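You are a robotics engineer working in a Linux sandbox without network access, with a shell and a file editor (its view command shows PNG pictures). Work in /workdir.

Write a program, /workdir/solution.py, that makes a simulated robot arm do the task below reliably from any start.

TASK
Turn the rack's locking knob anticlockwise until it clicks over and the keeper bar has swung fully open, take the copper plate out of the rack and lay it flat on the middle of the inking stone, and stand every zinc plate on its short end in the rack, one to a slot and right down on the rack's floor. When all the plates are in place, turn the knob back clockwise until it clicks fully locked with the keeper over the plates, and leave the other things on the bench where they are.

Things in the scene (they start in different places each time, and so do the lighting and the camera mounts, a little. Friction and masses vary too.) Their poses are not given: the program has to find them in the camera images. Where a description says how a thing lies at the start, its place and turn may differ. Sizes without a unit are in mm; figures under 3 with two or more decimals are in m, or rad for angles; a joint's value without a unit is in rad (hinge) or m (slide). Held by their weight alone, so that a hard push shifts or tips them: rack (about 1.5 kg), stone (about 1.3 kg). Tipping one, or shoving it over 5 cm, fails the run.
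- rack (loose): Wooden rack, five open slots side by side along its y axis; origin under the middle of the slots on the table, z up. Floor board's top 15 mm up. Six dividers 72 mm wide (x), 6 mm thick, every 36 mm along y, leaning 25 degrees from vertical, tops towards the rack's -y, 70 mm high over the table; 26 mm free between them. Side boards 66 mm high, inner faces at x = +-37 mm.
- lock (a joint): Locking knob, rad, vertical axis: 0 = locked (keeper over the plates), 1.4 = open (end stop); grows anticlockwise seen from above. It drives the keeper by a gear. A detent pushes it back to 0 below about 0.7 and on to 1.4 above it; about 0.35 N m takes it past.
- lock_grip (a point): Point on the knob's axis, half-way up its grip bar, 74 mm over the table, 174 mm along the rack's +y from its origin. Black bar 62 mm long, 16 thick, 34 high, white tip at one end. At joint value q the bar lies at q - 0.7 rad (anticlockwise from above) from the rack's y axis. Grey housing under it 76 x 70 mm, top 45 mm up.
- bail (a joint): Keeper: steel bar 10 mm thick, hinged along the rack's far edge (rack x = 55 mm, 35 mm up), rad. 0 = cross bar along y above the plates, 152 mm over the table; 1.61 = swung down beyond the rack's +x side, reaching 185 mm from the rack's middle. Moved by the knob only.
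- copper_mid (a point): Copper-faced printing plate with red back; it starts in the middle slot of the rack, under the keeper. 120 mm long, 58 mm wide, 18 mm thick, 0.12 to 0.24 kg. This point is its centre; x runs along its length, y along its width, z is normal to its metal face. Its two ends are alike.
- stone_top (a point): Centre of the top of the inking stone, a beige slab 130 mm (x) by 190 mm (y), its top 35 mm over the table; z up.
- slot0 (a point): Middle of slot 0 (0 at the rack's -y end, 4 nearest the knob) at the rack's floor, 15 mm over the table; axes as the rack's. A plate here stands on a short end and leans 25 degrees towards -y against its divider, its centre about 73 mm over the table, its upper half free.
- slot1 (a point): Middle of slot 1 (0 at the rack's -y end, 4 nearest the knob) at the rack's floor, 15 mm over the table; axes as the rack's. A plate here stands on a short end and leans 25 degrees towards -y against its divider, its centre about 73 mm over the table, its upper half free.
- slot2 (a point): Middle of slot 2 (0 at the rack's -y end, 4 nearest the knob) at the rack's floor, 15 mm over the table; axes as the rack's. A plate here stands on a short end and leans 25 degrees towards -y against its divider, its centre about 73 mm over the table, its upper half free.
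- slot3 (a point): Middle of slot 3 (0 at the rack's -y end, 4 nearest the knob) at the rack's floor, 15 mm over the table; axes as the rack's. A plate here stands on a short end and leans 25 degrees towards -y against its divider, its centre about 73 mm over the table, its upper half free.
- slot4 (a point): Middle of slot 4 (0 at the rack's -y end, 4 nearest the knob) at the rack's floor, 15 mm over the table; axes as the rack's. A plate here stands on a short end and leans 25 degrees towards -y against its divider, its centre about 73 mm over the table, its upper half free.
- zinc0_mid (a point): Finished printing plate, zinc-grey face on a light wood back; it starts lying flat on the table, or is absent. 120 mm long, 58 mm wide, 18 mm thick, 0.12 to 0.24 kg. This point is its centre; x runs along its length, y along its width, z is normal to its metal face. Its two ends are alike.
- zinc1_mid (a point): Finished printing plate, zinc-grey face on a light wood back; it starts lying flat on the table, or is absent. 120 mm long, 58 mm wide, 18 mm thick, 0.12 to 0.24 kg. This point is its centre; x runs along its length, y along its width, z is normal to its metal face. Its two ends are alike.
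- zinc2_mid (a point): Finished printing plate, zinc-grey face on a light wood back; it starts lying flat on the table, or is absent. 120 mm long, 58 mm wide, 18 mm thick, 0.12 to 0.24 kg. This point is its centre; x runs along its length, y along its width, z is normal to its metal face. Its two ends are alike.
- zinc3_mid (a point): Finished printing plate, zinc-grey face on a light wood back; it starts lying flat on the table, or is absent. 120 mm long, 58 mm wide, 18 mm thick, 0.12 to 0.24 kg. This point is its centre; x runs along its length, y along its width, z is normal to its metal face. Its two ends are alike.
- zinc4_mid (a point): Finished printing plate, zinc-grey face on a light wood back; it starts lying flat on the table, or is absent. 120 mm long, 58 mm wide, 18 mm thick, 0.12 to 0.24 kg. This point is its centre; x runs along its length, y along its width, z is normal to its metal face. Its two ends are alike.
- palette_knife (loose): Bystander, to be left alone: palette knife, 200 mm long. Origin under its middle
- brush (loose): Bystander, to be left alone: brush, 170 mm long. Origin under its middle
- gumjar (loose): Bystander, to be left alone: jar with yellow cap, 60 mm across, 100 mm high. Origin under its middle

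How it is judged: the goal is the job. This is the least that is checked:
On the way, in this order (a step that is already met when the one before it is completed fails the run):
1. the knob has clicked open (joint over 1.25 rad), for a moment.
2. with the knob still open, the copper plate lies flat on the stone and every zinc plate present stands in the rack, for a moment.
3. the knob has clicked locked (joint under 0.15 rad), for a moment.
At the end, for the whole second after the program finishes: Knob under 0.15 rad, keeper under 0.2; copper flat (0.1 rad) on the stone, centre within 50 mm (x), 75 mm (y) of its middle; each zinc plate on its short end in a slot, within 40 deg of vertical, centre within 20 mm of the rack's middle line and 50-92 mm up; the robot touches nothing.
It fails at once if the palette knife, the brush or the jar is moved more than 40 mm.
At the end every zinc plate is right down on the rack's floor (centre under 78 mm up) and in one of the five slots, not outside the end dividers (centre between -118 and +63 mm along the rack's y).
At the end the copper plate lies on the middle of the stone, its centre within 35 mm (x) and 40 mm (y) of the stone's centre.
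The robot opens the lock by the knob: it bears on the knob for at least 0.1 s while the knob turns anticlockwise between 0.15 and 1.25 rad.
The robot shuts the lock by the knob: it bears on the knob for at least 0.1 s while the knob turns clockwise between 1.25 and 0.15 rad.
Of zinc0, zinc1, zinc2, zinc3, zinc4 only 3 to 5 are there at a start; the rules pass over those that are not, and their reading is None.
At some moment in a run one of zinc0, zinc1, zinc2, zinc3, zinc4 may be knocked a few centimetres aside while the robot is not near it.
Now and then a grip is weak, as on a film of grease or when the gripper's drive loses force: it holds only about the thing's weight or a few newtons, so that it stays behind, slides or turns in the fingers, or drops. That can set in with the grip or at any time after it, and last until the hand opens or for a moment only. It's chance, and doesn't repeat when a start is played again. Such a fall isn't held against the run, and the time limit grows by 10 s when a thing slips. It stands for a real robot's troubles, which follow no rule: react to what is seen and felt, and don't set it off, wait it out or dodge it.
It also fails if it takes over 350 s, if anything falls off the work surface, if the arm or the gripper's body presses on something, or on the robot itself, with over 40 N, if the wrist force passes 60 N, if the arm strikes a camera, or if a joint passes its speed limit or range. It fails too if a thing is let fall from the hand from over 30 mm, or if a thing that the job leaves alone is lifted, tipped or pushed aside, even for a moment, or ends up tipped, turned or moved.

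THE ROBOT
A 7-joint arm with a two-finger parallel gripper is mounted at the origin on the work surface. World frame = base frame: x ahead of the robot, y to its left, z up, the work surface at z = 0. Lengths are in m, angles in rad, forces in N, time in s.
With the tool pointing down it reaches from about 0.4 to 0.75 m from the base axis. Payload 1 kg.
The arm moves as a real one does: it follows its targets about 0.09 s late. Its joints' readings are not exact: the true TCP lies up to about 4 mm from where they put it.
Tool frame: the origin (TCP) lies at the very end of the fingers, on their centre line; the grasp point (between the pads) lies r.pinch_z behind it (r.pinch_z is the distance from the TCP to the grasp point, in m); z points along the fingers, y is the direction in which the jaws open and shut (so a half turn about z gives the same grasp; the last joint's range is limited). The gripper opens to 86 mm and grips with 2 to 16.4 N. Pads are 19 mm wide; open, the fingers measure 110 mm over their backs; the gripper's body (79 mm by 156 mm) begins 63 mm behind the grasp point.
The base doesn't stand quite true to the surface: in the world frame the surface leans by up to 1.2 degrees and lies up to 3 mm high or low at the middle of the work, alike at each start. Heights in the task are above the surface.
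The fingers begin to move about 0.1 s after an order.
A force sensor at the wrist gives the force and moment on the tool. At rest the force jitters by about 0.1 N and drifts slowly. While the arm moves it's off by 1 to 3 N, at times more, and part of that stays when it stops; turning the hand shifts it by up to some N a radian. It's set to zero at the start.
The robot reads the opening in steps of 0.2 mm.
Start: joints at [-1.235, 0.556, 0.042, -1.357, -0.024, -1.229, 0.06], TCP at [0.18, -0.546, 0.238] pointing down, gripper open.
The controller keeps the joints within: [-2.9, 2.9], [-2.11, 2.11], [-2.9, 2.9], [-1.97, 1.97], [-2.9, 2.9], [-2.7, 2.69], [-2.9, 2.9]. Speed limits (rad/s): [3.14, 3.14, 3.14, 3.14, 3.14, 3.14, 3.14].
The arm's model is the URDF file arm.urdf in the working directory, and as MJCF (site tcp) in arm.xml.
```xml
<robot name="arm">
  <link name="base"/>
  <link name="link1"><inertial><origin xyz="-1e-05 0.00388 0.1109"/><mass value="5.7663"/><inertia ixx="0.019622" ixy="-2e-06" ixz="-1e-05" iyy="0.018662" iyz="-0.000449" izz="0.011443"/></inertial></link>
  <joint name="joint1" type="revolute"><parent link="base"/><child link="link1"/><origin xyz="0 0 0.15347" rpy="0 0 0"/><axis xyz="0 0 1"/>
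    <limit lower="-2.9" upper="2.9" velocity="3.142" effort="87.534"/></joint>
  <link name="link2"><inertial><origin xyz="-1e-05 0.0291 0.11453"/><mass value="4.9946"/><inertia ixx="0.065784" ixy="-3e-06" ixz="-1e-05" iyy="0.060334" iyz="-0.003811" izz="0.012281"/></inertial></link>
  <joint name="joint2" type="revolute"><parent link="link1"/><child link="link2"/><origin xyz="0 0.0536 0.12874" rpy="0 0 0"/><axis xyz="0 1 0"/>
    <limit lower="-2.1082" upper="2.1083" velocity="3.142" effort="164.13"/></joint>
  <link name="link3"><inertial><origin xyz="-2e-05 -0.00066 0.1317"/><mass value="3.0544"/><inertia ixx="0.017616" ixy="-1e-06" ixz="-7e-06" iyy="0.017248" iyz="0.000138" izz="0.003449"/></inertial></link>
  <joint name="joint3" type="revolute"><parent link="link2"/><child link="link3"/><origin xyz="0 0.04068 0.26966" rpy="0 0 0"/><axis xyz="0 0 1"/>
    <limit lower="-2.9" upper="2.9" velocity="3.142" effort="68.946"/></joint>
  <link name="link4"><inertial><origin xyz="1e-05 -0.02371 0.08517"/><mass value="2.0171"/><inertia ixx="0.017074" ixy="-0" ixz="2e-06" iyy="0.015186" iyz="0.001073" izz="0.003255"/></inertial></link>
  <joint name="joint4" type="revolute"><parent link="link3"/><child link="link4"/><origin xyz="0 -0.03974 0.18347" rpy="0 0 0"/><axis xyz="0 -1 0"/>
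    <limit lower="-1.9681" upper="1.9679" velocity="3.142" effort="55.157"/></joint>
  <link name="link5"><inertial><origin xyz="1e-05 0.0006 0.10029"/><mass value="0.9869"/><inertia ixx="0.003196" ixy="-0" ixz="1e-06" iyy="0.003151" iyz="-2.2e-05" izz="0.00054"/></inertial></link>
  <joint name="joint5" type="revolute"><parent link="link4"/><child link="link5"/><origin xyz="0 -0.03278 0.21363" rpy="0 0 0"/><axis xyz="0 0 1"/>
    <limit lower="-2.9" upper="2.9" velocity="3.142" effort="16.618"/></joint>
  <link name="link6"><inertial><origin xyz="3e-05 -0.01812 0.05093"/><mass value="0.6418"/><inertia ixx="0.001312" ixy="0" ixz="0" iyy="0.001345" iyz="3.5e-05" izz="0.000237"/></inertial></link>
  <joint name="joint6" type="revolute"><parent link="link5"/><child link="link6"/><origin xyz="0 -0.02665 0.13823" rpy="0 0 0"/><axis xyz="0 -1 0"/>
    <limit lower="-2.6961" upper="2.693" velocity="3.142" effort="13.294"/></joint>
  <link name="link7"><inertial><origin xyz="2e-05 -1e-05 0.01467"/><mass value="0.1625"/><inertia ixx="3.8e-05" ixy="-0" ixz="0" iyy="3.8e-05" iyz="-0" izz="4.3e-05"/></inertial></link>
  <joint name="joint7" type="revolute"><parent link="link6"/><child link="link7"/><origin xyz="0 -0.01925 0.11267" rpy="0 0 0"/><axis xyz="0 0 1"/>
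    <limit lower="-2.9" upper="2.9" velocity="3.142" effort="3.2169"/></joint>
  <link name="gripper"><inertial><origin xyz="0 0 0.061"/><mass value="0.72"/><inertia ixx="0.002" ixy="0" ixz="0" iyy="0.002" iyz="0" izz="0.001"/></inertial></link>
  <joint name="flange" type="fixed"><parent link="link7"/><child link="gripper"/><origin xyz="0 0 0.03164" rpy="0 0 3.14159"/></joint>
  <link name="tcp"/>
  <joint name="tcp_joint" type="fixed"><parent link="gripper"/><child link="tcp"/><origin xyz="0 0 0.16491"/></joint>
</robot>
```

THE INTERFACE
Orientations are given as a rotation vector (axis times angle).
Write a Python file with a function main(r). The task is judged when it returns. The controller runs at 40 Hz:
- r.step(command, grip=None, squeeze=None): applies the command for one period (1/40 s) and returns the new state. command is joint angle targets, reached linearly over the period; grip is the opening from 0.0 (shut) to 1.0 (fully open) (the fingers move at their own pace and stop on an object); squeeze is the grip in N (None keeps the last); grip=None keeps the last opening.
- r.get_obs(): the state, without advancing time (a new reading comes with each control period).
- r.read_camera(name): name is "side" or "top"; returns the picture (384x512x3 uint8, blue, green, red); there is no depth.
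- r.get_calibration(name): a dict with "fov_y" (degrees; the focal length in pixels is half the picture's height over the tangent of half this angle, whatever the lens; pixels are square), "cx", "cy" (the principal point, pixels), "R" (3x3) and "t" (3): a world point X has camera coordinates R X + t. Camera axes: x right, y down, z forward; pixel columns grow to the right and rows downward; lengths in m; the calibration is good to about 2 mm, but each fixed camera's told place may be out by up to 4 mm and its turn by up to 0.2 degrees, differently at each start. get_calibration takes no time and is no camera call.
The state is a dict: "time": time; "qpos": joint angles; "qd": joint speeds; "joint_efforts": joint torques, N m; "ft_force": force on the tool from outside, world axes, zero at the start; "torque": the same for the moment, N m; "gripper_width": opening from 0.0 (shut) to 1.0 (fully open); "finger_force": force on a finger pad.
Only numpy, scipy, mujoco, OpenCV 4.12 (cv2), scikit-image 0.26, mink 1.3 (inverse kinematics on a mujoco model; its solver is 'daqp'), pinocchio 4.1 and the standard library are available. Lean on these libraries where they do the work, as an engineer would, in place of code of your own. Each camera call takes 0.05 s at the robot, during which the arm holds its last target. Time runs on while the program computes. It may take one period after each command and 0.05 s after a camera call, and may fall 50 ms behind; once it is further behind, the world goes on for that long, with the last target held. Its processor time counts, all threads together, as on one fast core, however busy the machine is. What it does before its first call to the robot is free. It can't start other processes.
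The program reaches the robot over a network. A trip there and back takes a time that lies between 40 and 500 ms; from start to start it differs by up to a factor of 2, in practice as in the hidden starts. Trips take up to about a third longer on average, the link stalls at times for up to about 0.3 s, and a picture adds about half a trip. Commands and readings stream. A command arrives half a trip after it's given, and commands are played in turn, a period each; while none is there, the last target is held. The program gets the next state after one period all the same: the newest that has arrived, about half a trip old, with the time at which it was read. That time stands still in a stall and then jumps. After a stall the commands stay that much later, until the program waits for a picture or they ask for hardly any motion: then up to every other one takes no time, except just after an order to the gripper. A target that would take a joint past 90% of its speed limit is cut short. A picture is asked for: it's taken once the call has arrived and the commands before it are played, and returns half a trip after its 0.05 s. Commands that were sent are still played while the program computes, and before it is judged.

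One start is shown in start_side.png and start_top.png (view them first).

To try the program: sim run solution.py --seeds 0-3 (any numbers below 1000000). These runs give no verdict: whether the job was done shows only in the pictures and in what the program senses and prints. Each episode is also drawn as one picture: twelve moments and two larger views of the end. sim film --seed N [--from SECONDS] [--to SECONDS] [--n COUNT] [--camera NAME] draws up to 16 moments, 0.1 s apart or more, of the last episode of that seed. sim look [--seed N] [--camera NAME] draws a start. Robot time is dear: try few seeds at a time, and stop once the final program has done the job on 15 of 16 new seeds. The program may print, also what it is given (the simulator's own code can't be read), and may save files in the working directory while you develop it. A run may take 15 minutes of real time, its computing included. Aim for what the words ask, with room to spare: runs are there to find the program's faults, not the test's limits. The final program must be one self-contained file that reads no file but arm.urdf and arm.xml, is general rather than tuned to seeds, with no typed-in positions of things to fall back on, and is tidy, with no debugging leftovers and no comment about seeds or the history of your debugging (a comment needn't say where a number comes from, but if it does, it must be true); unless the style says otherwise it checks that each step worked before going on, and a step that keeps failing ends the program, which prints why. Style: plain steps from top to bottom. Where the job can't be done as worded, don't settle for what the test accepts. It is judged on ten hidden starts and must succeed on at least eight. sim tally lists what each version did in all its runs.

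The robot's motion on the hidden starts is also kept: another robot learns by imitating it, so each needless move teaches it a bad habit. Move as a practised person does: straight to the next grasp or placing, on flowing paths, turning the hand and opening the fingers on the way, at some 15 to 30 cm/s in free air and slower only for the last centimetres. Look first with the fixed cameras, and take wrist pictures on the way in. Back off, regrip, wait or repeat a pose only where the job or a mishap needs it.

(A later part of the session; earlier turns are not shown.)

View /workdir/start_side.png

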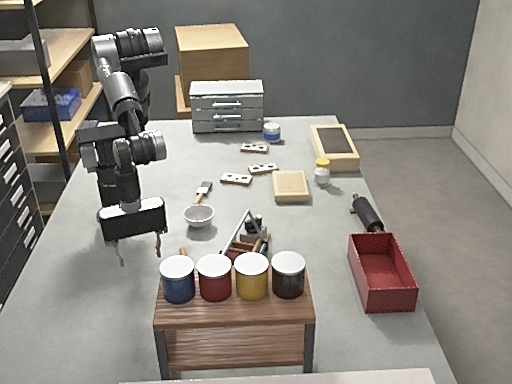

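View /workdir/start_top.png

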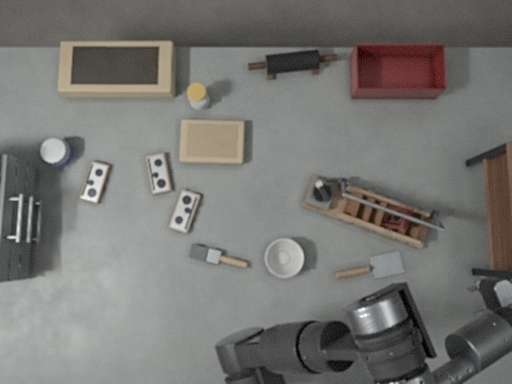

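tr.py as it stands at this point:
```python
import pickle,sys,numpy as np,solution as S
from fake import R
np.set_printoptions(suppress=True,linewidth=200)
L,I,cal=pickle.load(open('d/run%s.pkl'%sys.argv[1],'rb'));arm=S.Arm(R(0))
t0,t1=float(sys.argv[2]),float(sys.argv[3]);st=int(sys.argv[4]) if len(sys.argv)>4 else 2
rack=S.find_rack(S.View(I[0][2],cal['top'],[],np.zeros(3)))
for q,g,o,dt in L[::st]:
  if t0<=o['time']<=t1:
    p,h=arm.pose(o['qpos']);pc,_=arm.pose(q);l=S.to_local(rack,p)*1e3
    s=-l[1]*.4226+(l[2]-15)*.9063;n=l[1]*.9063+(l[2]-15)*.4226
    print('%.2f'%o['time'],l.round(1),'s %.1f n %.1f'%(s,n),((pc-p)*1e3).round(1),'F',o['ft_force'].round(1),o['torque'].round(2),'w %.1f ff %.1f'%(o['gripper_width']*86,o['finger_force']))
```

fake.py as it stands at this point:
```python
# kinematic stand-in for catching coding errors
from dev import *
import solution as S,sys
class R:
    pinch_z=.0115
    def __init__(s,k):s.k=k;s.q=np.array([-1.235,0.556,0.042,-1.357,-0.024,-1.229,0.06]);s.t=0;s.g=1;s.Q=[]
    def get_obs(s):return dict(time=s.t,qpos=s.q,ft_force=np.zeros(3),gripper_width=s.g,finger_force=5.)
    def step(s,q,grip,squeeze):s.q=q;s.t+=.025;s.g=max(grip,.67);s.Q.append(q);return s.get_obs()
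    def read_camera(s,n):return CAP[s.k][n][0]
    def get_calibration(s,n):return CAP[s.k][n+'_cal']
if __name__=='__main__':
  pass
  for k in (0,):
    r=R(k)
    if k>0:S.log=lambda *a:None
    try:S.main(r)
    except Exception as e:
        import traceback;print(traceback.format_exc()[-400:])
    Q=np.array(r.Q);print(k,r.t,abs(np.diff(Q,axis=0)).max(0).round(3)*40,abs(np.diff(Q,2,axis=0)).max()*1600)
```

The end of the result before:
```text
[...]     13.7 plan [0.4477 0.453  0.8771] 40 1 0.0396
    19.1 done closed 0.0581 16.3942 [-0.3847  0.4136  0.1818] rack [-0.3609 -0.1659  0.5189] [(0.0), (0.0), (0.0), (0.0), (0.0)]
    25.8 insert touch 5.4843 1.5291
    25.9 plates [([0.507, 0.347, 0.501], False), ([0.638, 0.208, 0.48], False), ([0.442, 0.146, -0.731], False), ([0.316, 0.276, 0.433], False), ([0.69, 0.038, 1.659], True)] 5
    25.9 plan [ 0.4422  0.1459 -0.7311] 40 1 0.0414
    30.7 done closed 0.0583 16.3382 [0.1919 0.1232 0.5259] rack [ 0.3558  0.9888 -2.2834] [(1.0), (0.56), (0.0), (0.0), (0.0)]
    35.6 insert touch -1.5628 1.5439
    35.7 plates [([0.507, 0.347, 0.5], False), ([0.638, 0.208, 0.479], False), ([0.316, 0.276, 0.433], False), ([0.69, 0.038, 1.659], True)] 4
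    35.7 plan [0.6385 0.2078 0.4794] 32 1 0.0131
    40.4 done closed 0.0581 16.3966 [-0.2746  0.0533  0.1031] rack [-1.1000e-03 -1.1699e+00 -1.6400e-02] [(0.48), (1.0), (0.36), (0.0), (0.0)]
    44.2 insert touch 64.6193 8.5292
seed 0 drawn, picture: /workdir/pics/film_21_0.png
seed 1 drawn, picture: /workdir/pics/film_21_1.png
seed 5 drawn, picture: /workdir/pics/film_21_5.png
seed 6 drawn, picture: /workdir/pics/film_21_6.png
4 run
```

```bash
cd /workdir; python tr.py 233629 4.1 5.4 3; echo; python tr.py 026373 48.2 49.2 3; echo; python tr.py 099885 4.1 6 3;echo; python tr.py 092064 40.4 44.3 3; python - <<'E'
import pickle,cv2,numpy as np
T=[]
for k,idx in (('233629',[1]),('026373',[-1]),('099885',[1,-1]),('092064',[-3,-2,-1])):
  L,I,cal=pickle.load(open('d/run%s.pkl'%k,'rb'))
  for i in idx: T.append(cv2.resize(I[i][2][110:280,230:480] if I[i][1]=='top' else I[i][2][110:280,150:400],None,fx=2,fy=2,interpolation=2))
T.append(T[0]*0)
cv2.imwrite('d/z.png',np.vstack([np.hstack(T[:4]),np.hstack(T[4:])]))
for k,a,b in (('233629',3.8,5.4),('026373',47.8,49.2)):
  L,I,cal=pickle.load(open('d/run%s.pkl'%k,'rb'))
  for q,g,o,dt in L[::3]:
    if a<o['time']<b:print(round(o['time'],2),q.round(2))
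E
sim film --seed 6 --from 40.5 --to 45 --n 12
```

View /workdir/d/z.png

```text
4.12 [  9.2 184.6  78.1] s -20.8 n 193.9 [ 0.4  0.9 -0.1] F [-3.8 -1.8  3.4] [-0.3   0.15  0.01] w 16.2 ff 16.2
4.22 [  9.2 184.5  78.1] s -20.8 n 193.9 [ 0.4  1.  -0.1] F [-3.6 -2.2  2.7] [-0.31  0.12 -0.01] w 16.2 ff 16.1
4.28 [  9.2 184.5  78.1] s -20.8 n 193.9 [ 0.1  1.2 -0.1] F [-3.4 -0.4  2.8] [ 0.04  0.07 -0.01] w 16.2 ff 16.1
4.37 [  9.2 184.5  78.1] s -20.8 n 193.9 [-0.4  1.6 -0.1] F [-3.5 -0.5  3.5] [ 0.04  0.09 -0.  ] w 16.2 ff 16.1
4.43 [  9.2 184.5  78.1] s -20.8 n 193.9 [-1.3  2.1 -0.2] F [-3.7 -1.3  3.5] [-0.16  0.13 -0.01] w 16.2 ff 16.1
4.50 [  9.2 184.5  78.1] s -20.8 n 193.9 [-2.3  2.7 -0.3] F [-3.5 -0.7  3.6] [-0.06  0.11 -0.02] w 16.2 ff 16.1
4.59 [  9.1 184.7  78.1] s -20.9 n 194.0 [-3.2  3.  -0.2] F [-3.  -1.3  5.9] [-0.13  0.05 -0.11] w 16.0 ff 16.2
4.67 [  8.8 185.1  77.9] s -21.2 n 194.4 [-3.8  3.  -0.1] F [-3.3 -0.3 12.1] [-0.03  0.28 -0.21] w 16.0 ff 16.4
4.73 [  8.  185.7  77.9] s -21.5 n 194.9 [-3.9  2.7 -0.1] F [-4.   1.3 18.1] [ 0.08  0.46 -0.31] w 16.0 ff 16.4
4.82 [  6.6 186.6  77.9] s -21.9 n 195.7 [-3.4  2.  -0.1] F [-4.6  2.6 17.8] [ 0.35  0.53 -0.42] w 16.0 ff 16.4
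4.88 [  5.5 187.2  77.9] s -22.1 n 196.3 [-3.2  1.6 -0.1] F [-4.4  2.3 16.1] [ 0.36  0.49 -0.47] w 16.0 ff 16.5
4.97 [  4.  187.9  78. ] s -22.3 n 196.9 [-2.6  1.1 -0.2] F [-3.9  0.2  8.1] [ 0.19  0.34 -0.43] w 16.0 ff 16.5
5.03 [  3.  188.3  78.1] s -22.4 n 197.3 [-2.4  0.7 -0.2] F [-3.  -0.5  2.2] [ 0.12  0.19 -0.43] w 16.0 ff 16.5
5.12 [  1.4 188.8  78.1] s -22.6 n 197.8 [-1.7  0.2 -0.2] F [-2.9 -0.4  2. ] [ 0.11  0.24 -0.41] w 16.0 ff 16.5
5.19 [  0.1 189.1  78. ] s -22.8 n 198.1 [ 1.3 -0.3  0. ] F [-3.2 -0.2  3. ] [ 0.12  0.31 -0.39] w 16.0 ff 16.5
5.26 [ -1.1 189.4  78. ] s -22.9 n 198.3 [ 2.5 -0.5  0. ] F [-3.7  0.6  2.3] [ 0.14  0.37 -0.35] w 16.0 ff 16.4
5.34 [ -2.6 189.5  78. ] s -23.0 n 198.4 [ 4.  -0.7  0.1] F [-4.3 -0.   3.6] [ 0.15  0.46 -0.29] w 16.0 ff 16.4

48.22 [ -7.6 182.6  78.2] s -19.9 n 192.2 [ 0.3  0.6 -0.2] F [-1.9 -1.2 -3. ] [-0.07  0.34 -0.04] w 16.0 ff 16.4
48.29 [ -7.6 182.6  78.2] s -19.9 n 192.2 [ 0.3  0.6 -0.2] F [-2.6 -2.4 -1.4] [-0.34  0.32 -0.07] w 16.0 ff 16.4
48.37 [ -7.7 182.6  78.2] s -19.9 n 192.2 [ 0.4  0.6 -0.2] F [-2.5 -1.5 -0.3] [-0.18  0.23 -0.04] w 16.0 ff 16.4
48.44 [ -7.7 182.6  78.2] s -19.9 n 192.2 [ 0.6  0.8 -0.2] F [-2.3 -0.9  0.2] [-0.05  0.2  -0.02] w 16.0 ff 16.4
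48.52 [ -7.7 182.6  78.2] s -19.9 n 192.2 [ 1.   1.1 -0.2] F [-2.6 -1.8 -0.1] [-0.23  0.28 -0.05] w 16.0 ff 16.4
48.58 [ -7.7 182.6  78.2] s -19.9 n 192.2 [ 1.6  1.5 -0.2] F [-2.4 -1.2  0.1] [-0.13  0.24 -0.04] w 16.0 ff 16.4
48.67 [ -7.6 182.6  78.2] s -19.9 n 192.2 [ 2.3  2.  -0.2] F [-2.4 -1.2  0.1] [-0.1   0.22  0.08] w 16.0 ff 16.3
48.74 [ -7.4 182.7  78.2] s -20.0 n 192.3 [ 2.8  2.3 -0.2] F [-1.  -0.3 -1.1] [0.1  0.   0.15] w 16.0 ff 16.4
48.82 [ -7.1 183.   78.2] s -20.1 n 192.5 [ 3.3  2.4 -0.2] F [-0.3  1.6  0.9] [ 0.41 -0.19  0.25] w 16.0 ff 16.4
48.89 [ -6.6 183.3  78.1] s -20.3 n 192.8 [ 3.6  2.4 -0.2] F [-0.5  3.1  8.4] [ 0.6  -0.23  0.33] w 16.0 ff 16.4
48.97 [ -5.9 183.7  78.1] s -20.5 n 193.1 [ 3.7  2.3 -0.1] F [-0.8  3.7 14.5] [ 0.59 -0.15  0.37] w 16.0 ff 16.4
49.04 [ -5.2 184.1  78. ] s -20.7 n 193.5 [-0.7 -0.4  0. ] F [-0.8  2.1 14.6] [ 0.37 -0.08  0.35] w 16.0 ff 16.5
49.12 [ -4.5 184.4  78.1] s -20.8 n 193.8 [-1.4 -0.8  0. ] F [-1.   2.2 14.1] [ 0.3  -0.05  0.38] w 16.0 ff 16.5
49.19 [ -3.8 184.7  78. ] s -20.9 n 194.0 [-2.1 -1.1  0. ] F [-1.6  2.1 13.6] [0.19 0.03 0.41] w 16.0 ff 16.5

4.16 [ 10.2 184.5  78.2] s -20.7 n 193.9 [-0.6  1.  -0.2] F [ 2.2 -0.6  1.7] [ 0.05 -0.15  0.07] w 16.0 ff 16.4
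4.24 [ 10.2 184.5  78.2] s -20.7 n 193.9 [-0.7  1.1 -0.2] F [ 2.1 -1.5  1.8] [-0.16 -0.1   0.05] w 16.0 ff 16.4
4.31 [ 10.2 184.5  78.2] s -20.7 n 193.9 [-1.2  1.5 -0.2] F [ 2. -1.  2.] [-0.04 -0.13  0.07] w 16.0 ff 16.4
4.39 [ 10.2 184.5  78.2] s -20.7 n 193.9 [-1.9  2.  -0.2] F [ 2.2 -0.7  1.9] [-0.01 -0.14  0.07] w 16.0 ff 16.4
4.47 [ 10.2 184.5  78.2] s -20.7 n 193.9 [-2.9  2.6 -0.2] F [ 2.1 -1.4  1.6] [-0.12 -0.13  0.06] w 16.0 ff 16.4
4.53 [ 10.2 184.5  78.2] s -20.7 n 193.9 [-4.   3.2 -0.2] F [ 2.2 -1.   2.6] [-0.05 -0.19 -0.06] w 16.0 ff 16.4
4.61 [  9.9 184.7  78.1] s -20.9 n 194.1 [-4.9  3.5 -0.2] F [ 2.3 -0.4  6.4] [-0.09 -0.1  -0.09] w 16.0 ff 16.4
4.68 [  9.4 185.2  78. ] s -21.2 n 194.5 [-5.6  3.4 -0.1] F [ 1.2  1.3 13.8] [ 0.09  0.17 -0.19] w 16.0 ff 16.4
4.76 [  8.5 185.8  78. ] s -21.5 n 195.0 [-6.   3.  -0.1] F [ 0.6  2.3 15.1] [ 0.16  0.21 -0.3 ] w 16.0 ff 16.4
4.84 [  7.2 186.6  78. ] s -21.8 n 195.7 [-5.9  2.4 -0.1] F [-0.1  2.1 14.7] [ 0.16  0.22 -0.37] w 16.0 ff 16.5
4.91 [  6.1 187.2  78. ] s -22.0 n 196.2 [-6.   1.9 -0.1] F [ 0.1  2.4 14.2] [ 0.17  0.24 -0.43] w 16.0 ff 16.5
4.99 [  4.6 187.7  78. ] s -22.2 n 196.7 [-5.7  1.3 -0.1] F [-0.7  2.2 14.5] [ 0.19  0.27 -0.43] w 16.0 ff 16.5
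5.06 [  3.3 188.1  78. ] s -22.4 n 197.1 [-5.6  0.8 -0. ] F [-0.5  2.7 15.2] [ 0.22  0.32 -0.4 ] w 16.0 ff 16.5
5.14 [  1.7 188.4  78. ] s -22.5 n 197.3 [-5.1  0.3 -0. ] F [-0.6  2.5 15.8] [ 0.22  0.37 -0.32] w 16.0 ff 16.4
5.21 [  0.3 188.5  78. ] s -22.6 n 197.4 [-4.9 -0.1 -0. ] F [-1.6  1.5 15.7] [ 0.12  0.43 -0.23] w 16.0 ff 16.4
5.28 [ -1.1 188.6  78. ] s -22.6 n 197.5 [-4.5 -0.6  0. ] F [-2.3  0.8 14.8] [-0.02  0.48 -0.12] w 16.0 ff 16.4
5.36 [ -2.6 188.5  77.9] s -22.6 n 197.4 [-4.1 -1.   0. ] F [-3.2  0.6 14.1] [-0.14  0.54 -0.02] w 16.0 ff 16.4
5.43 [ -4.  188.3  77.9] s -22.5 n 197.2 [-3.7 -1.3  0. ] F [-3.8  0.2 14.2] [-0.02  0.54  0.06] w 16.0 ff 16.4
5.52 [ -3.9 187.9  77.9] s -22.4 n 196.9 [-4.7 -1.5  0. ] F [-2.   0.2 11.8] [0.02 0.27 0.21] w 16.0 ff 16.4
5.58 [ -3.4 187.6  77.9] s -22.2 n 196.6 [-5.8 -1.6  0. ] F [0.5 0.  9.5] [0.01 0.07 0.29] w 16.0 ff 16.4
5.67 [ -4.3 187.   77.9] s -22.0 n 196.1 [-5.2 -1.2  0. ] F [0.  0.2 9.2] [ 0.12 -0.01  0.31] w 16.0 ff 16.4
5.73 [ -5.2 186.5  77.9] s -21.8 n 195.6 [-4.4 -0.9  0.1] F [0.5 1.4 9.5] [ 0.24 -0.06  0.27] w 16.0 ff 16.4
5.82 [ -6.3 185.8  77.9] s -21.5 n 195.0 [-3.3 -0.3  0. ] F [0.6 1.4 9.6] [ 0.45 -0.15  0.24] w 16.0 ff 16.4
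5.88 [ -7.  185.3  77.9] s -21.3 n 194.6 [-2.6  0.2  0.1] F [0.5 1.4 8.9] [ 0.42 -0.13  0.19] w 16.0 ff 16.4
5.96 [ -7.6 184.9  77.9] s -21.1 n 194.2 [-2.1  0.6  0.1] F [0.4 1.5 8.8] [ 0.42 -0.15  0.14] w 16.0 ff 16.4

40.42 [ 89.3 457.8  17.5] s -191.2 n 416.0 [-0.  0. -0.] F [ 1.5 -3.2  2.4] [-0.09  0.3  -0.11] w 58.1 ff 16.4
40.58 [ 89.3 457.8  17.5] s -191.2 n 416.0 [ 0.  -0.   0.5] F [ 1.7 -3.3  2.2] [-0.12  0.31 -0.12] w 58.1 ff 16.4
40.66 [ 89.3 457.8  17.5] s -191.2 n 416.0 [ 0.4 -0.   3. ] F [ 1.6 -3.3  2.2] [-0.11  0.31 -0.13] w 58.1 ff 16.4
40.74 [ 89.3 457.8  17.5] s -191.2 n 416.0 [ 1.3 -0.   9.4] F [ 1.6 -3.3  2.2] [-0.11  0.31 -0.12] w 58.1 ff 16.4
40.75 [ 89.3 457.8  17.5] s -191.2 n 416.0 [ 2.7 -0.1 20.5] F [ 1.5 -3.2  2.1] [-0.11  0.31 -0.12] w 58.1 ff 16.4
40.88 [ 89.3 457.8  17.5] s -191.2 n 416.0 [ 4.2 -0.1 36.2] F [ 1.6 -3.3  2.2] [-0.11  0.3  -0.11] w 58.1 ff 16.4
40.96 [ 89.3 457.8  17.5] s -191.2 n 416.0 [ 5.5 -0.4 55.7] F [ 1.7 -3.2  2.2] [-0.11  0.31 -0.12] w 58.1 ff 16.4
41.03 [ 89.3 457.8  17.5] s -191.2 n 416.0 [ 6.2 -2.2 76.5] F [ 2.  -3.2  2.4] [-0.09  0.19 -0.14] w 58.1 ff 16.4
41.11 [ 88.2 457.7  17.6] s -191.1 n 415.9 [ 7.8 -6.7 96.8] F [ 3.  -3.1  1.5] [-0.11  0.05 -0.15] w 58.1 ff 16.4
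41.19 [ 83.5 457.1  21.6] s -187.2 n 417.0 [ 12.9 -14.8 111.2] F [ 1.  -2.9 -0.6] [-0.24  0.55 -0.11] w 58.1 ff 16.4
41.26 [ 84.7 456.9  32.5] s -177.2 n 421.5 [ 12.6 -28.4 114.7] F [ 1.5 -3.7 -0.4] [-0.23  0.47 -0.12] w 58.1 ff 16.4
41.33 [ 87.9 456.6  48.2] s -162.9 n 427.9 [ 10.7 -46.2 108.5] F [ 2.2 -2.9 -0.1] [-0.2   0.37 -0.14] w 58.1 ff 16.4
41.41 [ 89.6 455.5  70.3] s -142.4 n 436.2 [ 10.8 -65.7  91.2] F [ 1.8 -2.7  1.2] [-0.21  0.41 -0.12] w 58.1 ff 16.4
41.49 [ 90.8 453.2  94. ] s -119.9 n 444.1 [ 11.2 -84.6  68.7] F [ 1.8 -3.2 -0.4] [-0.16  0.37 -0.12] w 58.1 ff 16.4
41.56 [ 91.3 448.5 112.2] s -101.5 n 447.6 [  11.9 -101.2   50.3] F [ 2.  -2.8  1.5] [-0.14  0.37 -0.09] w 58.1 ff 16.4
41.64 [ 91.3 438.9 132.1] s -79.3 n 447.3 [  12.4 -112.9   30.2] F [ 1.8 -3.5  1.7] [-0.14  0.37 -0.1 ] w 58.1 ff 16.4
41.72 [ 91.8 426.5 145.7] s -61.8 n 441.8 [  11.6 -121.8   16.8] F [ 2.4 -1.3  2.5] [-0.07  0.35 -0.07] w 58.1 ff 16.4
41.77 [ 92.5 412.3 152.5] s -49.7 n 431.8 [  10.  -128.7   10.4] F [ 2.1 -2.3  3.7] [-0.09  0.33 -0.08] w 58.1 ff 16.4
41.86 [ 93.4 388.6 156.8] s -35.7 n 412.1 [   7.1 -126.1    6.6] F [ 2.6 -2.3  1.7] [-0.14  0.32 -0.12] w 58.1 ff 16.4
41.93 [ 93.4 367.5 157.1] s -26.5 n 393.1 [   4.7 -125.9    7.2] F [ 1.5 -2.4  0.1] [-0.13  0.34 -0.1 ] w 58.1 ff 16.4
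42.01 [ 93.5 346.7 158.9] s -16.1 n 375.0 [   1.6 -126.     6.8] F [ 1.6 -3.5  0.4] [-0.11  0.35 -0.09] w 58.1 ff 16.4
42.08 [ 94.7 325.9 160.9] s -5.5 n 357.0 [  -2.9 -126.1    6.4] F [ 1.1 -3.3  1.9] [-0.08  0.26 -0.08] w 58.1 ff 16.4
42.17 [ 93.3 302.6 160.5] s 4.0 n 335.7 [  -5.5 -123.5    8.8] F [ 2.4 -2.4  0.6] [-0.06  0.32 -0.08] w 58.1 ff 16.4
42.23 [ 92.  284.1 160.6] s 11.9 n 319.0 [  -8.5 -125.5   11.1] F [ 1.9 -2.4  0.3] [-0.04  0.3  -0.06] w 58.1 ff 16.4
42.32 [ 90.2 261.1 161.5] s 22.4 n 298.5 [ -11.7 -122.8   12.9] F [ 1.9 -2.1  0.9] [-0.01  0.26 -0.06] w 58.1 ff 16.4
42.38 [ 88.2 242.8 162.4] s 31.0 n 282.3 [ -14.9 -124.7   15.1] F [ 2.7 -1.8  0.9] [ 0.07  0.23 -0.04] w 58.1 ff 12.7
42.46 [ 85.2 222.1 163.6] s 40.8 n 264.1 [ -17.8 -124.1   17.4] F [ 1.2 -2.4  0.4] [ 0.05  0.25 -0.04] w 58.1 ff 16.4
42.53 [ 81.9 201.5 165.3] s 51.0 n 246.1 [ -20.7 -123.3   19.6] F [ 1.7 -1.8 -0.2] [ 0.05  0.23 -0.04] w 58.1 ff 16.4
42.60 [ 78.7 183.5 167.1] s 60.3 n 230.6 [ -24.1 -124.8   22. ] F [ 1.4 -1.6  0.2] [ 0.1   0.21 -0.03] w 58.1 ff 16.4
42.69 [ 73.5 158.7 170. ] s 73.4 n 209.4 [ -26.3 -119.4   23.8] F [ 2.3 -1.9 -0.1] [ 0.12  0.19 -0.02] w 58.1 ff 16.4
42.76 [ 69.3 140.9 172.4] s 83.1 n 194.2 [ -29.5 -120.6   26.4] F [ 2.3 -0.6  1.2] [ 0.14  0.18 -0.03] w 58.1 ff 16.4
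42.83 [ 64.8 123.1 175.2] s 93.1 n 179.3 [ -32.8 -121.7   29. ] F [ 2.5 -1.7 -0.8] [ 0.16  0.16 -0.01] w 58.1 ff 16.4
42.91 [ 58.6 101.2 179. ] s 105.9 n 161.0 [ -34.9 -117.7   29.5] F [ 0.6 -1.6 -0. ] [ 0.2   0.15 -0.  ] w 58.1 ff 16.4
42.98 [ 52.6  81.6 182.8] s 117.6 n 144.9 [ -36.  -113.2   26. ] F [ 1.1 -1.6 -0.6] [0.22 0.13 0.01] w 58.1 ff 16.4
43.07 [ 45.4  60.1 187.5] s 130.9 n 127.4 [ -34.2 -102.2   16.5] F [ 0.6 -1.1 -0.3] [0.25 0.1  0.  ] w 58.1 ff 16.4
43.14 [ 38.4  41.1 192.1] s 143.2 n 112.1 [-30.9 -89.3   3.1] F [ 1.1 -1.2 -0.7] [0.28 0.09 0.02] w 58.1 ff 16.4
43.21 [ 31.9  24.3 196.6] s 154.3 n 98.8 [-26.6 -75.3 -12. ] F [ 0.6 -0.7 -0.8] [0.31 0.07 0.01] w 58.1 ff 16.4
43.28 [ 24.4   5.7 201.8] s 166.9 n 84.1 [-20.6 -57.1 -27.5] F [ 0.6 -1.3 -1.1] [0.33 0.05 0.02] w 58.1 ff 16.4
43.36 [ 17.  -12.2 206. ] s 178.3 n 69.7 [-14.4 -39.3 -38.7] F [ 1.8 -2.  -1.2] [0.28 0.03 0.02] w 58.1 ff 16.4
43.44 [  9.9 -28.5 205.7] s 184.8 n 54.7 [ -8.  -23.3 -42.6] F [ 0.9 -2.  -0.8] [0.28 0.03 0.03] w 58.1 ff 16.4
43.51 [  6.1 -37.5 201.6] s 185.0 n 44.8 [ -4.7 -15.  -42.2] F [-0.1 -2.3 -1.2] [ 0.33  0.1  -0.03] w 58.1 ff 16.4
43.58 [  6.3 -43.7 195.2] s 181.8 n 36.5 [ -5.1  -9.9 -39.5] F [ 2.  -2.2 -0.6] [ 0.3  -0.07  0.07] w 58.1 ff 16.4
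43.59 [  6.  -44.7 192.9] s 180.1 n 34.7 [ -4.8 -10.  -40.8] F [ 1.5 -2.2 -0.3] [ 0.29 -0.06  0.06] w 58.1 ff 16.4
43.59 [  6.  -44.7 192.9] s 180.1 n 34.7 [ -4.8 -10.9 -44.5] F [ 1.5 -2.2 -0.3] [ 0.29 -0.06  0.06] w 58.1 ff 16.4
43.82 [ -1.1 -51.  163.9] s 156.5 n 16.7 [  1.9  -4.1 -19.4] F [ 0.4 -1.9 -1.9] [0.42 0.02 0.01] w 58.1 ff 16.4
43.88 [  0.2 -51.6 161.6] s 154.6 n 15.2 [  0.6  -2.3 -21.9] F [ 0.6 -1.5 -1.4] [ 0.41 -0.04  0.05] w 58.1 ff 16.4
43.97 [  0.6 -52.3 160.7] s 154.1 n 14.2 [  0.2   0.7 -26.6] F [ 0.5 -1.7 -0.5] [0.32 0.   0.03] w 58.1 ff 16.4
44.03 [  1.  -53.3 160.3] s 154.2 n 13.1 [ -0.2   4.2 -31.6] F [ 0.2 -1.8  2.5] [ 0.02  0.05 -0.03] w 58.1 ff 16.4
44.11 [  1.7 -55.9 159.4] s 154.5 n 10.4 [ -0.6   5.8 -22.9] F [ 0.1 -1.6  7.7] [-0.44  0.04 -0.03] w 58.1 ff 16.4
3.84 [-0.17  0.6  -0.03 -1.89 -0.12 -0.68  2.17]
3.92 [-0.17  0.6  -0.03 -1.89 -0.12 -0.68  2.17]
3.99 [-0.17  0.6  -0.03 -1.89 -0.12 -0.68  2.17]
4.06 [-0.17  0.6  -0.03 -1.89 -0.12 -0.68  2.17]
4.12 [-0.17  0.6  -0.03 -1.89 -0.12 -0.68  2.17]
4.22 [-0.17  0.6  -0.03 -1.89 -0.12 -0.68  2.16]
4.28 [-0.16  0.6  -0.03 -1.9  -0.12 -0.68  2.14]
4.37 [-0.16  0.6  -0.03 -1.9  -0.12 -0.67  2.1 ]
4.43 [-0.16  0.6  -0.03 -1.91 -0.12 -0.66  2.04]
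4.5 [-0.15  0.6  -0.04 -1.91 -0.12 -0.65  1.96]
4.59 [-0.13  0.6  -0.07 -1.92 -0.1  -0.64  1.88]
4.67 [-0.11  0.6  -0.09 -1.92 -0.08 -0.63  1.8 ]
4.73 [-0.09  0.6  -0.11 -1.92 -0.06 -0.62  1.71]
4.82 [-0.08  0.61 -0.14 -1.92 -0.04 -0.61  1.63]
4.88 [-0.06  0.61 -0.16 -1.92 -0.02 -0.61  1.55]
4.97 [-0.04  0.61 -0.18 -1.92  0.01 -0.6   1.47]
5.03 [-0.03  0.62 -0.2  -1.92  0.03 -0.59  1.38]
5.12 [-0.01  0.62 -0.22 -1.92  0.06 -0.59  1.3 ]
5.19 [-0.08  0.61 -0.13 -1.92 -0.05 -0.62  1.66]
5.26 [-0.08  0.61 -0.13 -1.92 -0.05 -0.62  1.66]
5.34 [-0.08  0.61 -0.13 -1.92 -0.05 -0.62  1.66]
47.84 [ 0.05  0.69 -0.52 -1.92  0.52 -0.57  0.09]
47.92 [ 0.05  0.69 -0.52 -1.92  0.52 -0.57  0.09]
47.98 [ 0.05  0.69 -0.52 -1.92  0.52 -0.57  0.09]
48.07 [ 0.05  0.69 -0.52 -1.92  0.52 -0.57  0.09]
48.14 [ 0.05  0.69 -0.52 -1.92  0.52 -0.57  0.09]
48.22 [ 0.05  0.69 -0.52 -1.92  0.52 -0.57  0.09]
48.29 [ 0.05  0.69 -0.52 -1.92  0.52 -0.57  0.09]
48.37 [ 0.05  0.69 -0.52 -1.92  0.51 -0.57  0.1 ]
48.44 [ 0.05  0.69 -0.52 -1.92  0.51 -0.57  0.12]
48.52 [ 0.05  0.69 -0.51 -1.92  0.49 -0.57  0.17]
48.58 [ 0.05  0.69 -0.51 -1.92  0.48 -0.57  0.24]
48.67 [ 0.05  0.69 -0.5  -1.92  0.45 -0.57  0.32]
48.74 [ 0.05  0.68 -0.48 -1.92  0.43 -0.57  0.41]
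48.82 [ 0.04  0.68 -0.47 -1.92  0.41 -0.57  0.49]
48.89 [ 0.04  0.68 -0.46 -1.92  0.38 -0.57  0.57]
48.97 [ 0.03  0.67 -0.45 -1.92  0.36 -0.57  0.65]
49.04 [ 0.05  0.69 -0.51 -1.92  0.46 -0.57  0.3 ]
49.12 [ 0.05  0.69 -0.51 -1.92  0.46 -0.57  0.3 ]
49.19 [ 0.05  0.69 -0.51 -1.92  0.46 -0.57  0.3 ]
picture: /workdir/pics/part_0_6.png
```

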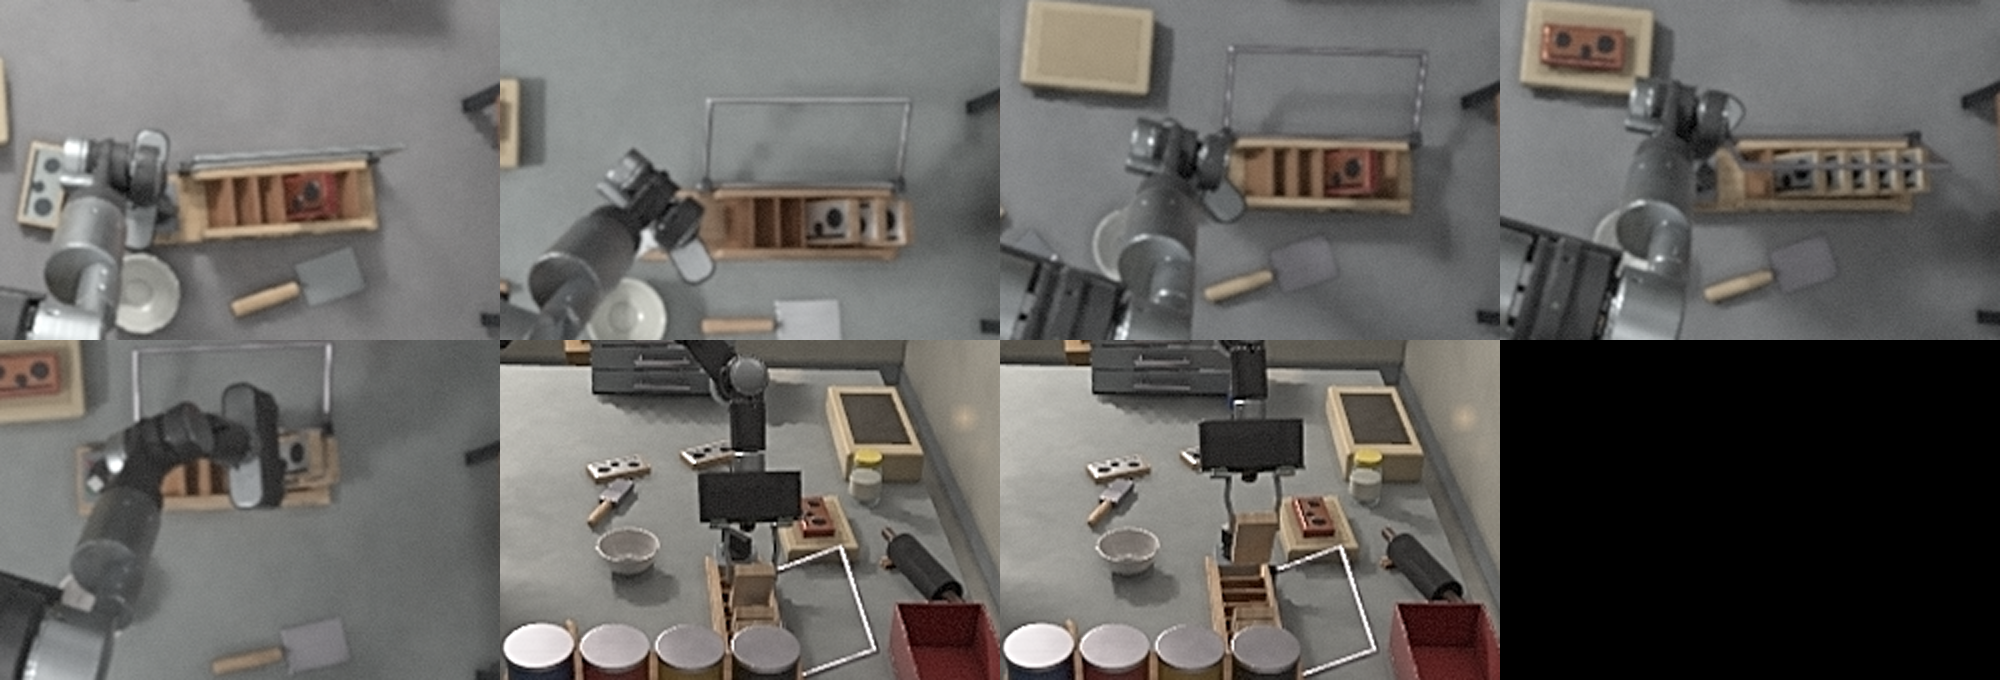

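```bash
cd /workdir; python tr.py 092064 42.25 42.6 1; cat > ev.py <<'E'
import pickle,glob,sys,numpy as np
for k in sys.argv[1:]:
  L,I,cal=pickle.load(open('d/run%s.pkl'%k,'rb'));held=0;out=[]
  for q,g,o,dt in L:
    held=held+1 if g==0 else 0
    if held>30 and o['finger_force']<15.5:out.append('%.2f:%.1f/%.1f'%(o['time'],o['finger_force'],o['gripper_width']*86))
  print(k,' '.join(out[:40]))
E
python ev.py 092064 026373 099885 082599; sim film --seed 6 --from 42 --to 43.2 --n 6 --camera top
```

View /workdir/pics/part_0_6.png

```text
42.27 [ 91.3 274.9 160.9] s 16.1 n 310.8 [  -9.6 -123.1   11.6] F [ 1.7 -1.6  0.7] [-0.03  0.27 -0.07] w 58.1 ff 16.4
42.28 [ 91.  270.3 161.1] s 18.2 n 306.7 [ -10.7 -125.3   12.4] F [ 1.9 -1.6 -0.1] [-0.02  0.27 -0.06] w 58.1 ff 16.4
42.32 [ 90.2 261.1 161.5] s 22.4 n 298.5 [ -11.7 -122.8   12.9] F [ 1.9 -2.1  0.9] [-0.01  0.26 -0.06] w 58.1 ff 16.4
42.33 [ 89.7 256.5 161.7] s 24.6 n 294.5 [ -12.8 -125.    13.7] F [ 2.3 -2.5  0.8] [-0.    0.25 -0.06] w 58.1 ff 16.4
42.36 [ 88.9 249.6 162. ] s 27.8 n 288.4 [ -13.9 -124.9   14.4] F [ 2.3 -2.8  1.5] [ 0.05  0.26 -0.03] w 58.1 ff 16.4
42.38 [ 88.2 242.8 162.4] s 31.0 n 282.3 [ -14.9 -124.7   15.1] F [ 2.7 -1.8  0.9] [ 0.07  0.23 -0.04] w 58.1 ff 12.7
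42.40 [ 87.7 238.2 162.7] s 33.2 n 278.3 [ -16.2 -126.9   16. ] F [ 2.3 -1.4  1. ] [ 0.06  0.23 -0.03] w 58.1 ff 11.9
42.43 [ 86.3 229.  163.2] s 37.6 n 270.1 [ -16.8 -124.3   16.6] F [ 1.1 -2.2  1.6] [ 0.07  0.29 -0.01] w 58.1 ff 16.4
42.46 [ 85.2 222.1 163.6] s 40.8 n 264.1 [ -17.8 -124.1   17.4] F [ 1.2 -2.4  0.4] [ 0.05  0.25 -0.04] w 58.1 ff 16.4
42.48 [ 84.1 215.2 164.1] s 44.2 n 258.0 [ -18.7 -123.8   18.2] F [ 1.2 -2.4  0.7] [ 0.04  0.25 -0.06] w 58.1 ff 16.4
42.51 [ 83.  208.3 164.6] s 47.6 n 252.0 [ -19.7 -123.5   18.9] F [ 1.6 -1.6 -0.4] [ 0.06  0.23 -0.04] w 58.1 ff 16.4
42.53 [ 81.9 201.5 165.3] s 51.0 n 246.1 [ -20.7 -123.3   19.6] F [ 1.7 -1.8 -0.2] [ 0.05  0.23 -0.04] w 58.1 ff 16.4
42.57 [ 80.4 192.5 166.2] s 55.7 n 238.3 [ -21.5 -120.8   20.1] F [ 2.  -1.1 -0.7] [ 0.08  0.23 -0.04] w 58.1 ff 16.4
42.58 [ 79.6 188.  166.6] s 58.0 n 234.4 [ -22.8 -122.8   21. ] F [ 1.6 -2.  -0.6] [ 0.09  0.22 -0.04] w 58.1 ff 16.4
42.60 [ 78.7 183.5 167.1] s 60.3 n 230.6 [ -24.1 -124.8   22. ] F [ 1.4 -1.6  0.2] [ 0.1   0.21 -0.03] w 58.1 ff 16.4
092064 42.38:12.7/58.1 42.40:11.9/58.1
026373 
099885 9.31:7.8/58.3 9.34:7.3/58.3 9.36:7.2/58.3 9.38:7.1/58.3 9.41:7.1/58.3 9.44:7.1/58.3 9.47:7.1/58.3 9.48:7.1/58.3 9.51:7.1/58.3 9.53:7.1/58.3 9.56:7.1/58.3 9.58:7.1/58.3 9.61:7.1/58.3 9.64:7.1/58.3 9.67:7.1/58.3 9.69:7.1/58.3
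082599 19.27:15.0/58.1
picture: /workdir/pics/part_1_6.png
```

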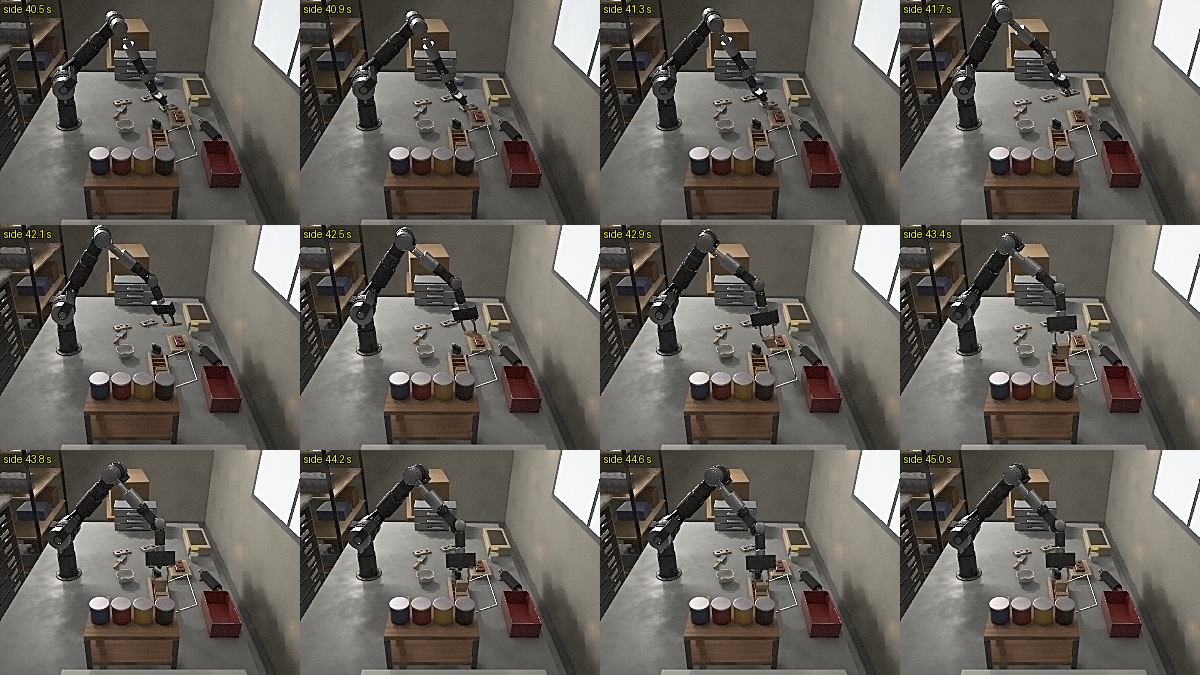

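```bash
cd /workdir; cat > a7.py <<'E'
import pickle,numpy as np,solution as S,sys
from fake import R
np.set_printoptions(suppress=True,linewidth=200,precision=2)
arm=S.Arm(R(0))
for k in sys.argv[1:]:
  L,I,cal=pickle.load(open('d/run%s.pkl'%k,'rb'));print(k)
  for n,(i,c,im,o) in enumerate(I):
    if c!='top':continue
    arm.q=np.array(o['qpos']);v=S.View(im,cal['top'],arm.spheres(),np.zeros(3))
    if n==0:rack=S.find_rack(v)
    if n==1:rack=S.refine(v,rack,S.SIDE_BOARDS+S.SLOT_END)
    out=[]
    for kn in S.KEEPER:
      f=S.scorer(v,rack,[S.KEEPER[kn]]);r=np.array([f([*S.to_world(rack,[x,0,0])[:2],rack[2]]) for x in np.linspace(-.01,.01,11)])
      out+=[r.max(),np.ptp(r),v.hidden(S.to_world(rack,S.KEEPER[kn].points)).mean()]
    sl=[]
    for s in range(5):
      fl,o_,a=S.slot_frame(rack,s);pts=np.array([fl+t*o_-0.003*a+x*S.axes(rack[2])[:,0] for t in np.linspace(.1,.118,4) for x in np.linspace(-.016,.016,7)])
      sl.append(np.nan if v.hidden(pts).any() else np.percentile(v.sample(v.warm,pts),30))
    print('  ',n,np.array(out),np.array(sl))
E
python a7.py 026373 099885 092064 082599 233629; rm pics/look*; for s in $(seq 100 139); do sim look --seed $s --camera top; done | tail -1
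```

```text
026373
   0 [1.04 1.64 0.   0.01 0.02 0.  ] [0.08 0.24 0.28 0.21 0.24]
   1 [0.01 0.07 0.   0.31 0.53 0.  ] [0.16 0.61 0.48 0.57 0.67]
   2 [0.02 0.02 0.   0.22 0.39 0.  ] [0.17 0.46 0.49 0.53 0.58]
   3 [0.04 0.05 0.   0.33 0.55 0.  ] [0.17 0.49 0.53 0.53 0.62]
   4 [0.   0.   1.   0.27 0.53 0.  ] [nan nan nan nan nan]
   5 [0.01 0.08 0.19 0.27 0.45 0.38] [0.04 0.06 0.5  0.54  nan]
   6 [0.02 0.05 0.81 0.28 0.51 0.  ] [0.17  nan  nan  nan  nan]
   7 [0.17 0.28 0.   0.32 0.55 0.  ] [0.08 0.05 0.07 0.55 0.63]
   8 [0.03 0.04 0.62 0.3  0.53 0.  ] [0.18  nan  nan  nan  nan]
   9 [0.01 0.14 0.   0.38 0.66 0.  ] [0.12 0.13 0.08 0.18 0.65]
099885
   0 [0.68 1.04 0.   0.01 0.02 0.  ] [0.04 0.22 0.19 0.25 0.22]
   1 [0.07 0.08 0.   0.14 0.4  0.  ] [0.09 0.42 0.43 0.49 0.49]
   2 [0.05 0.06 0.   0.09 0.33 0.19] [0.09 0.46 0.47 0.5  0.48]
   3 [0.04 0.04 0.   0.12 0.4  0.  ] [0.09 0.42 0.44 0.47 0.48]
   4 [0.   0.   1.   0.15 0.45 0.  ] [nan nan nan nan nan]
   5 [0.03 0.08 0.   0.13 0.41 0.  ] [0.03 0.05 0.43 0.47 0.49]
   6 [0.02 0.04 0.81 0.14 0.45 0.  ] [0.13  nan  nan  nan  nan]
   7 [0.07 0.12 0.   0.14 0.42 0.  ] [0.1  0.03 0.07 0.47 0.49]
   8 [0.01 0.06 0.62 0.13 0.4  0.  ] [0.13 0.14  nan  nan  nan]
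   9 [0.11 0.19 0.   0.13 0.39 0.  ] [0.1  0.1  0.03 0.08 0.49]
   10 [0.   0.07 0.44 0.11 0.36 0.  ] [0.1  0.13 0.15  nan  nan]
   11 [0.06 0.19 0.   0.13 0.41 0.  ] [0.1  0.1  0.11 0.03 0.06]
   12 [0.04 0.12 0.25 0.12 0.37 0.  ] [0.11 0.1  0.14 0.14  nan]
   13 [0.12 0.29 0.   0.02 0.03 0.  ] [0.07 0.06 0.09 0.07 0.02]
092064
   0 [0.99 1.5  0.   0.04 0.05 0.  ] [0.13 0.15 0.2  0.21 0.17]
   1 [0.02 0.06 0.   0.49 0.74 0.  ] [0.25 0.46 0.44 0.48 0.45]
   2 [0.03 0.05 0.   0.22 0.34 0.25] [0.26 0.45 0.46 0.48 0.51]
   3 [0.03 0.05 0.   0.39 0.61 0.  ] [0.26 0.46 0.46 0.44 0.46]
   4 [0.   0.   1.   0.26 0.44 0.  ] [nan nan nan nan nan]
   5 [0.03 0.1  0.   0.22 0.35 0.  ] [0.13 0.14 0.45 0.47 0.5 ]
   6 [0.   0.03 0.75 0.24 0.4  0.  ] [0.18  nan  nan  nan  nan]
   7 [0.1  0.24 0.   0.18 0.28 0.  ] [0.17 0.1  0.13 0.47 0.51]
   8 [0.02 0.05 0.75 0.25 0.41 0.  ] [0.26  nan  nan  nan  nan]
082599
   0 [1.2  2.17 0.   0.01 0.02 0.  ] [0.15 0.13 0.2  0.25 0.21]
   1 [0.02 0.35 0.   0.53 0.86 0.  ] [0.33 0.69 0.53 0.76 0.69]
   2 [0.03 0.44 0.   0.57 0.9  0.  ] [0.33 0.58 0.61 0.71 0.7 ]
   3 [0.03 0.46 0.   0.58 0.91 0.  ] [0.34 0.57 0.61 0.7  0.7 ]
   4 [0.03 0.5  0.   0.46 0.75 0.  ] [0.33 0.59 0.6  0.68 0.62]
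   6 [0.01 0.04 0.94 0.25 0.45 0.56] [nan nan nan nan nan]
   8 [0.   0.   1.   0.55 0.88 0.  ] [nan nan nan nan nan]
   9 [-0.    0.37  0.    0.56  0.91  0.  ] [0.06 0.09 0.65 0.75 0.76]
   10 [0.01 0.41 0.   0.54 0.87 0.  ] [0.06 0.08 0.65 0.75 0.74]
   12 [0.   0.   1.   0.07 0.11 0.81] [nan nan nan nan nan]
   14 [0.02 0.04 0.81 0.55 0.88 0.  ] [0.28  nan  nan  nan  nan]
   15 [-0.02  0.27  0.    0.57  0.91  0.  ] [0.12 0.08 0.1  0.73 0.75]
   16 [-0.    0.3   0.    0.55  0.88  0.  ] [0.12 0.08 0.1  0.75 0.74]
   18 [0.05 0.13 0.81 0.09 0.18 0.62] [0.19  nan  nan  nan  nan]
   20 [0.01 0.05 0.56 0.54 0.87 0.  ] [0.27 0.25  nan  nan  nan]
   21 [0.82 1.31 0.   0.01 0.03 0.  ] [0.08 0.08 0.05 0.07 0.29]
   22 [0.77 1.29 0.   0.02 0.04 0.  ] [0.06 0.07 0.05 0.06 0.2 ]
233629
   0 [1.   1.51 0.   0.01 0.03 0.  ] [0.08 0.17 0.14 0.15 0.15]
   1 [0.03 0.06 0.   0.01 0.02 0.  ] [0.2  0.5  0.4  0.54 0.52]
picture: /workdir/pics/look_58.png
```

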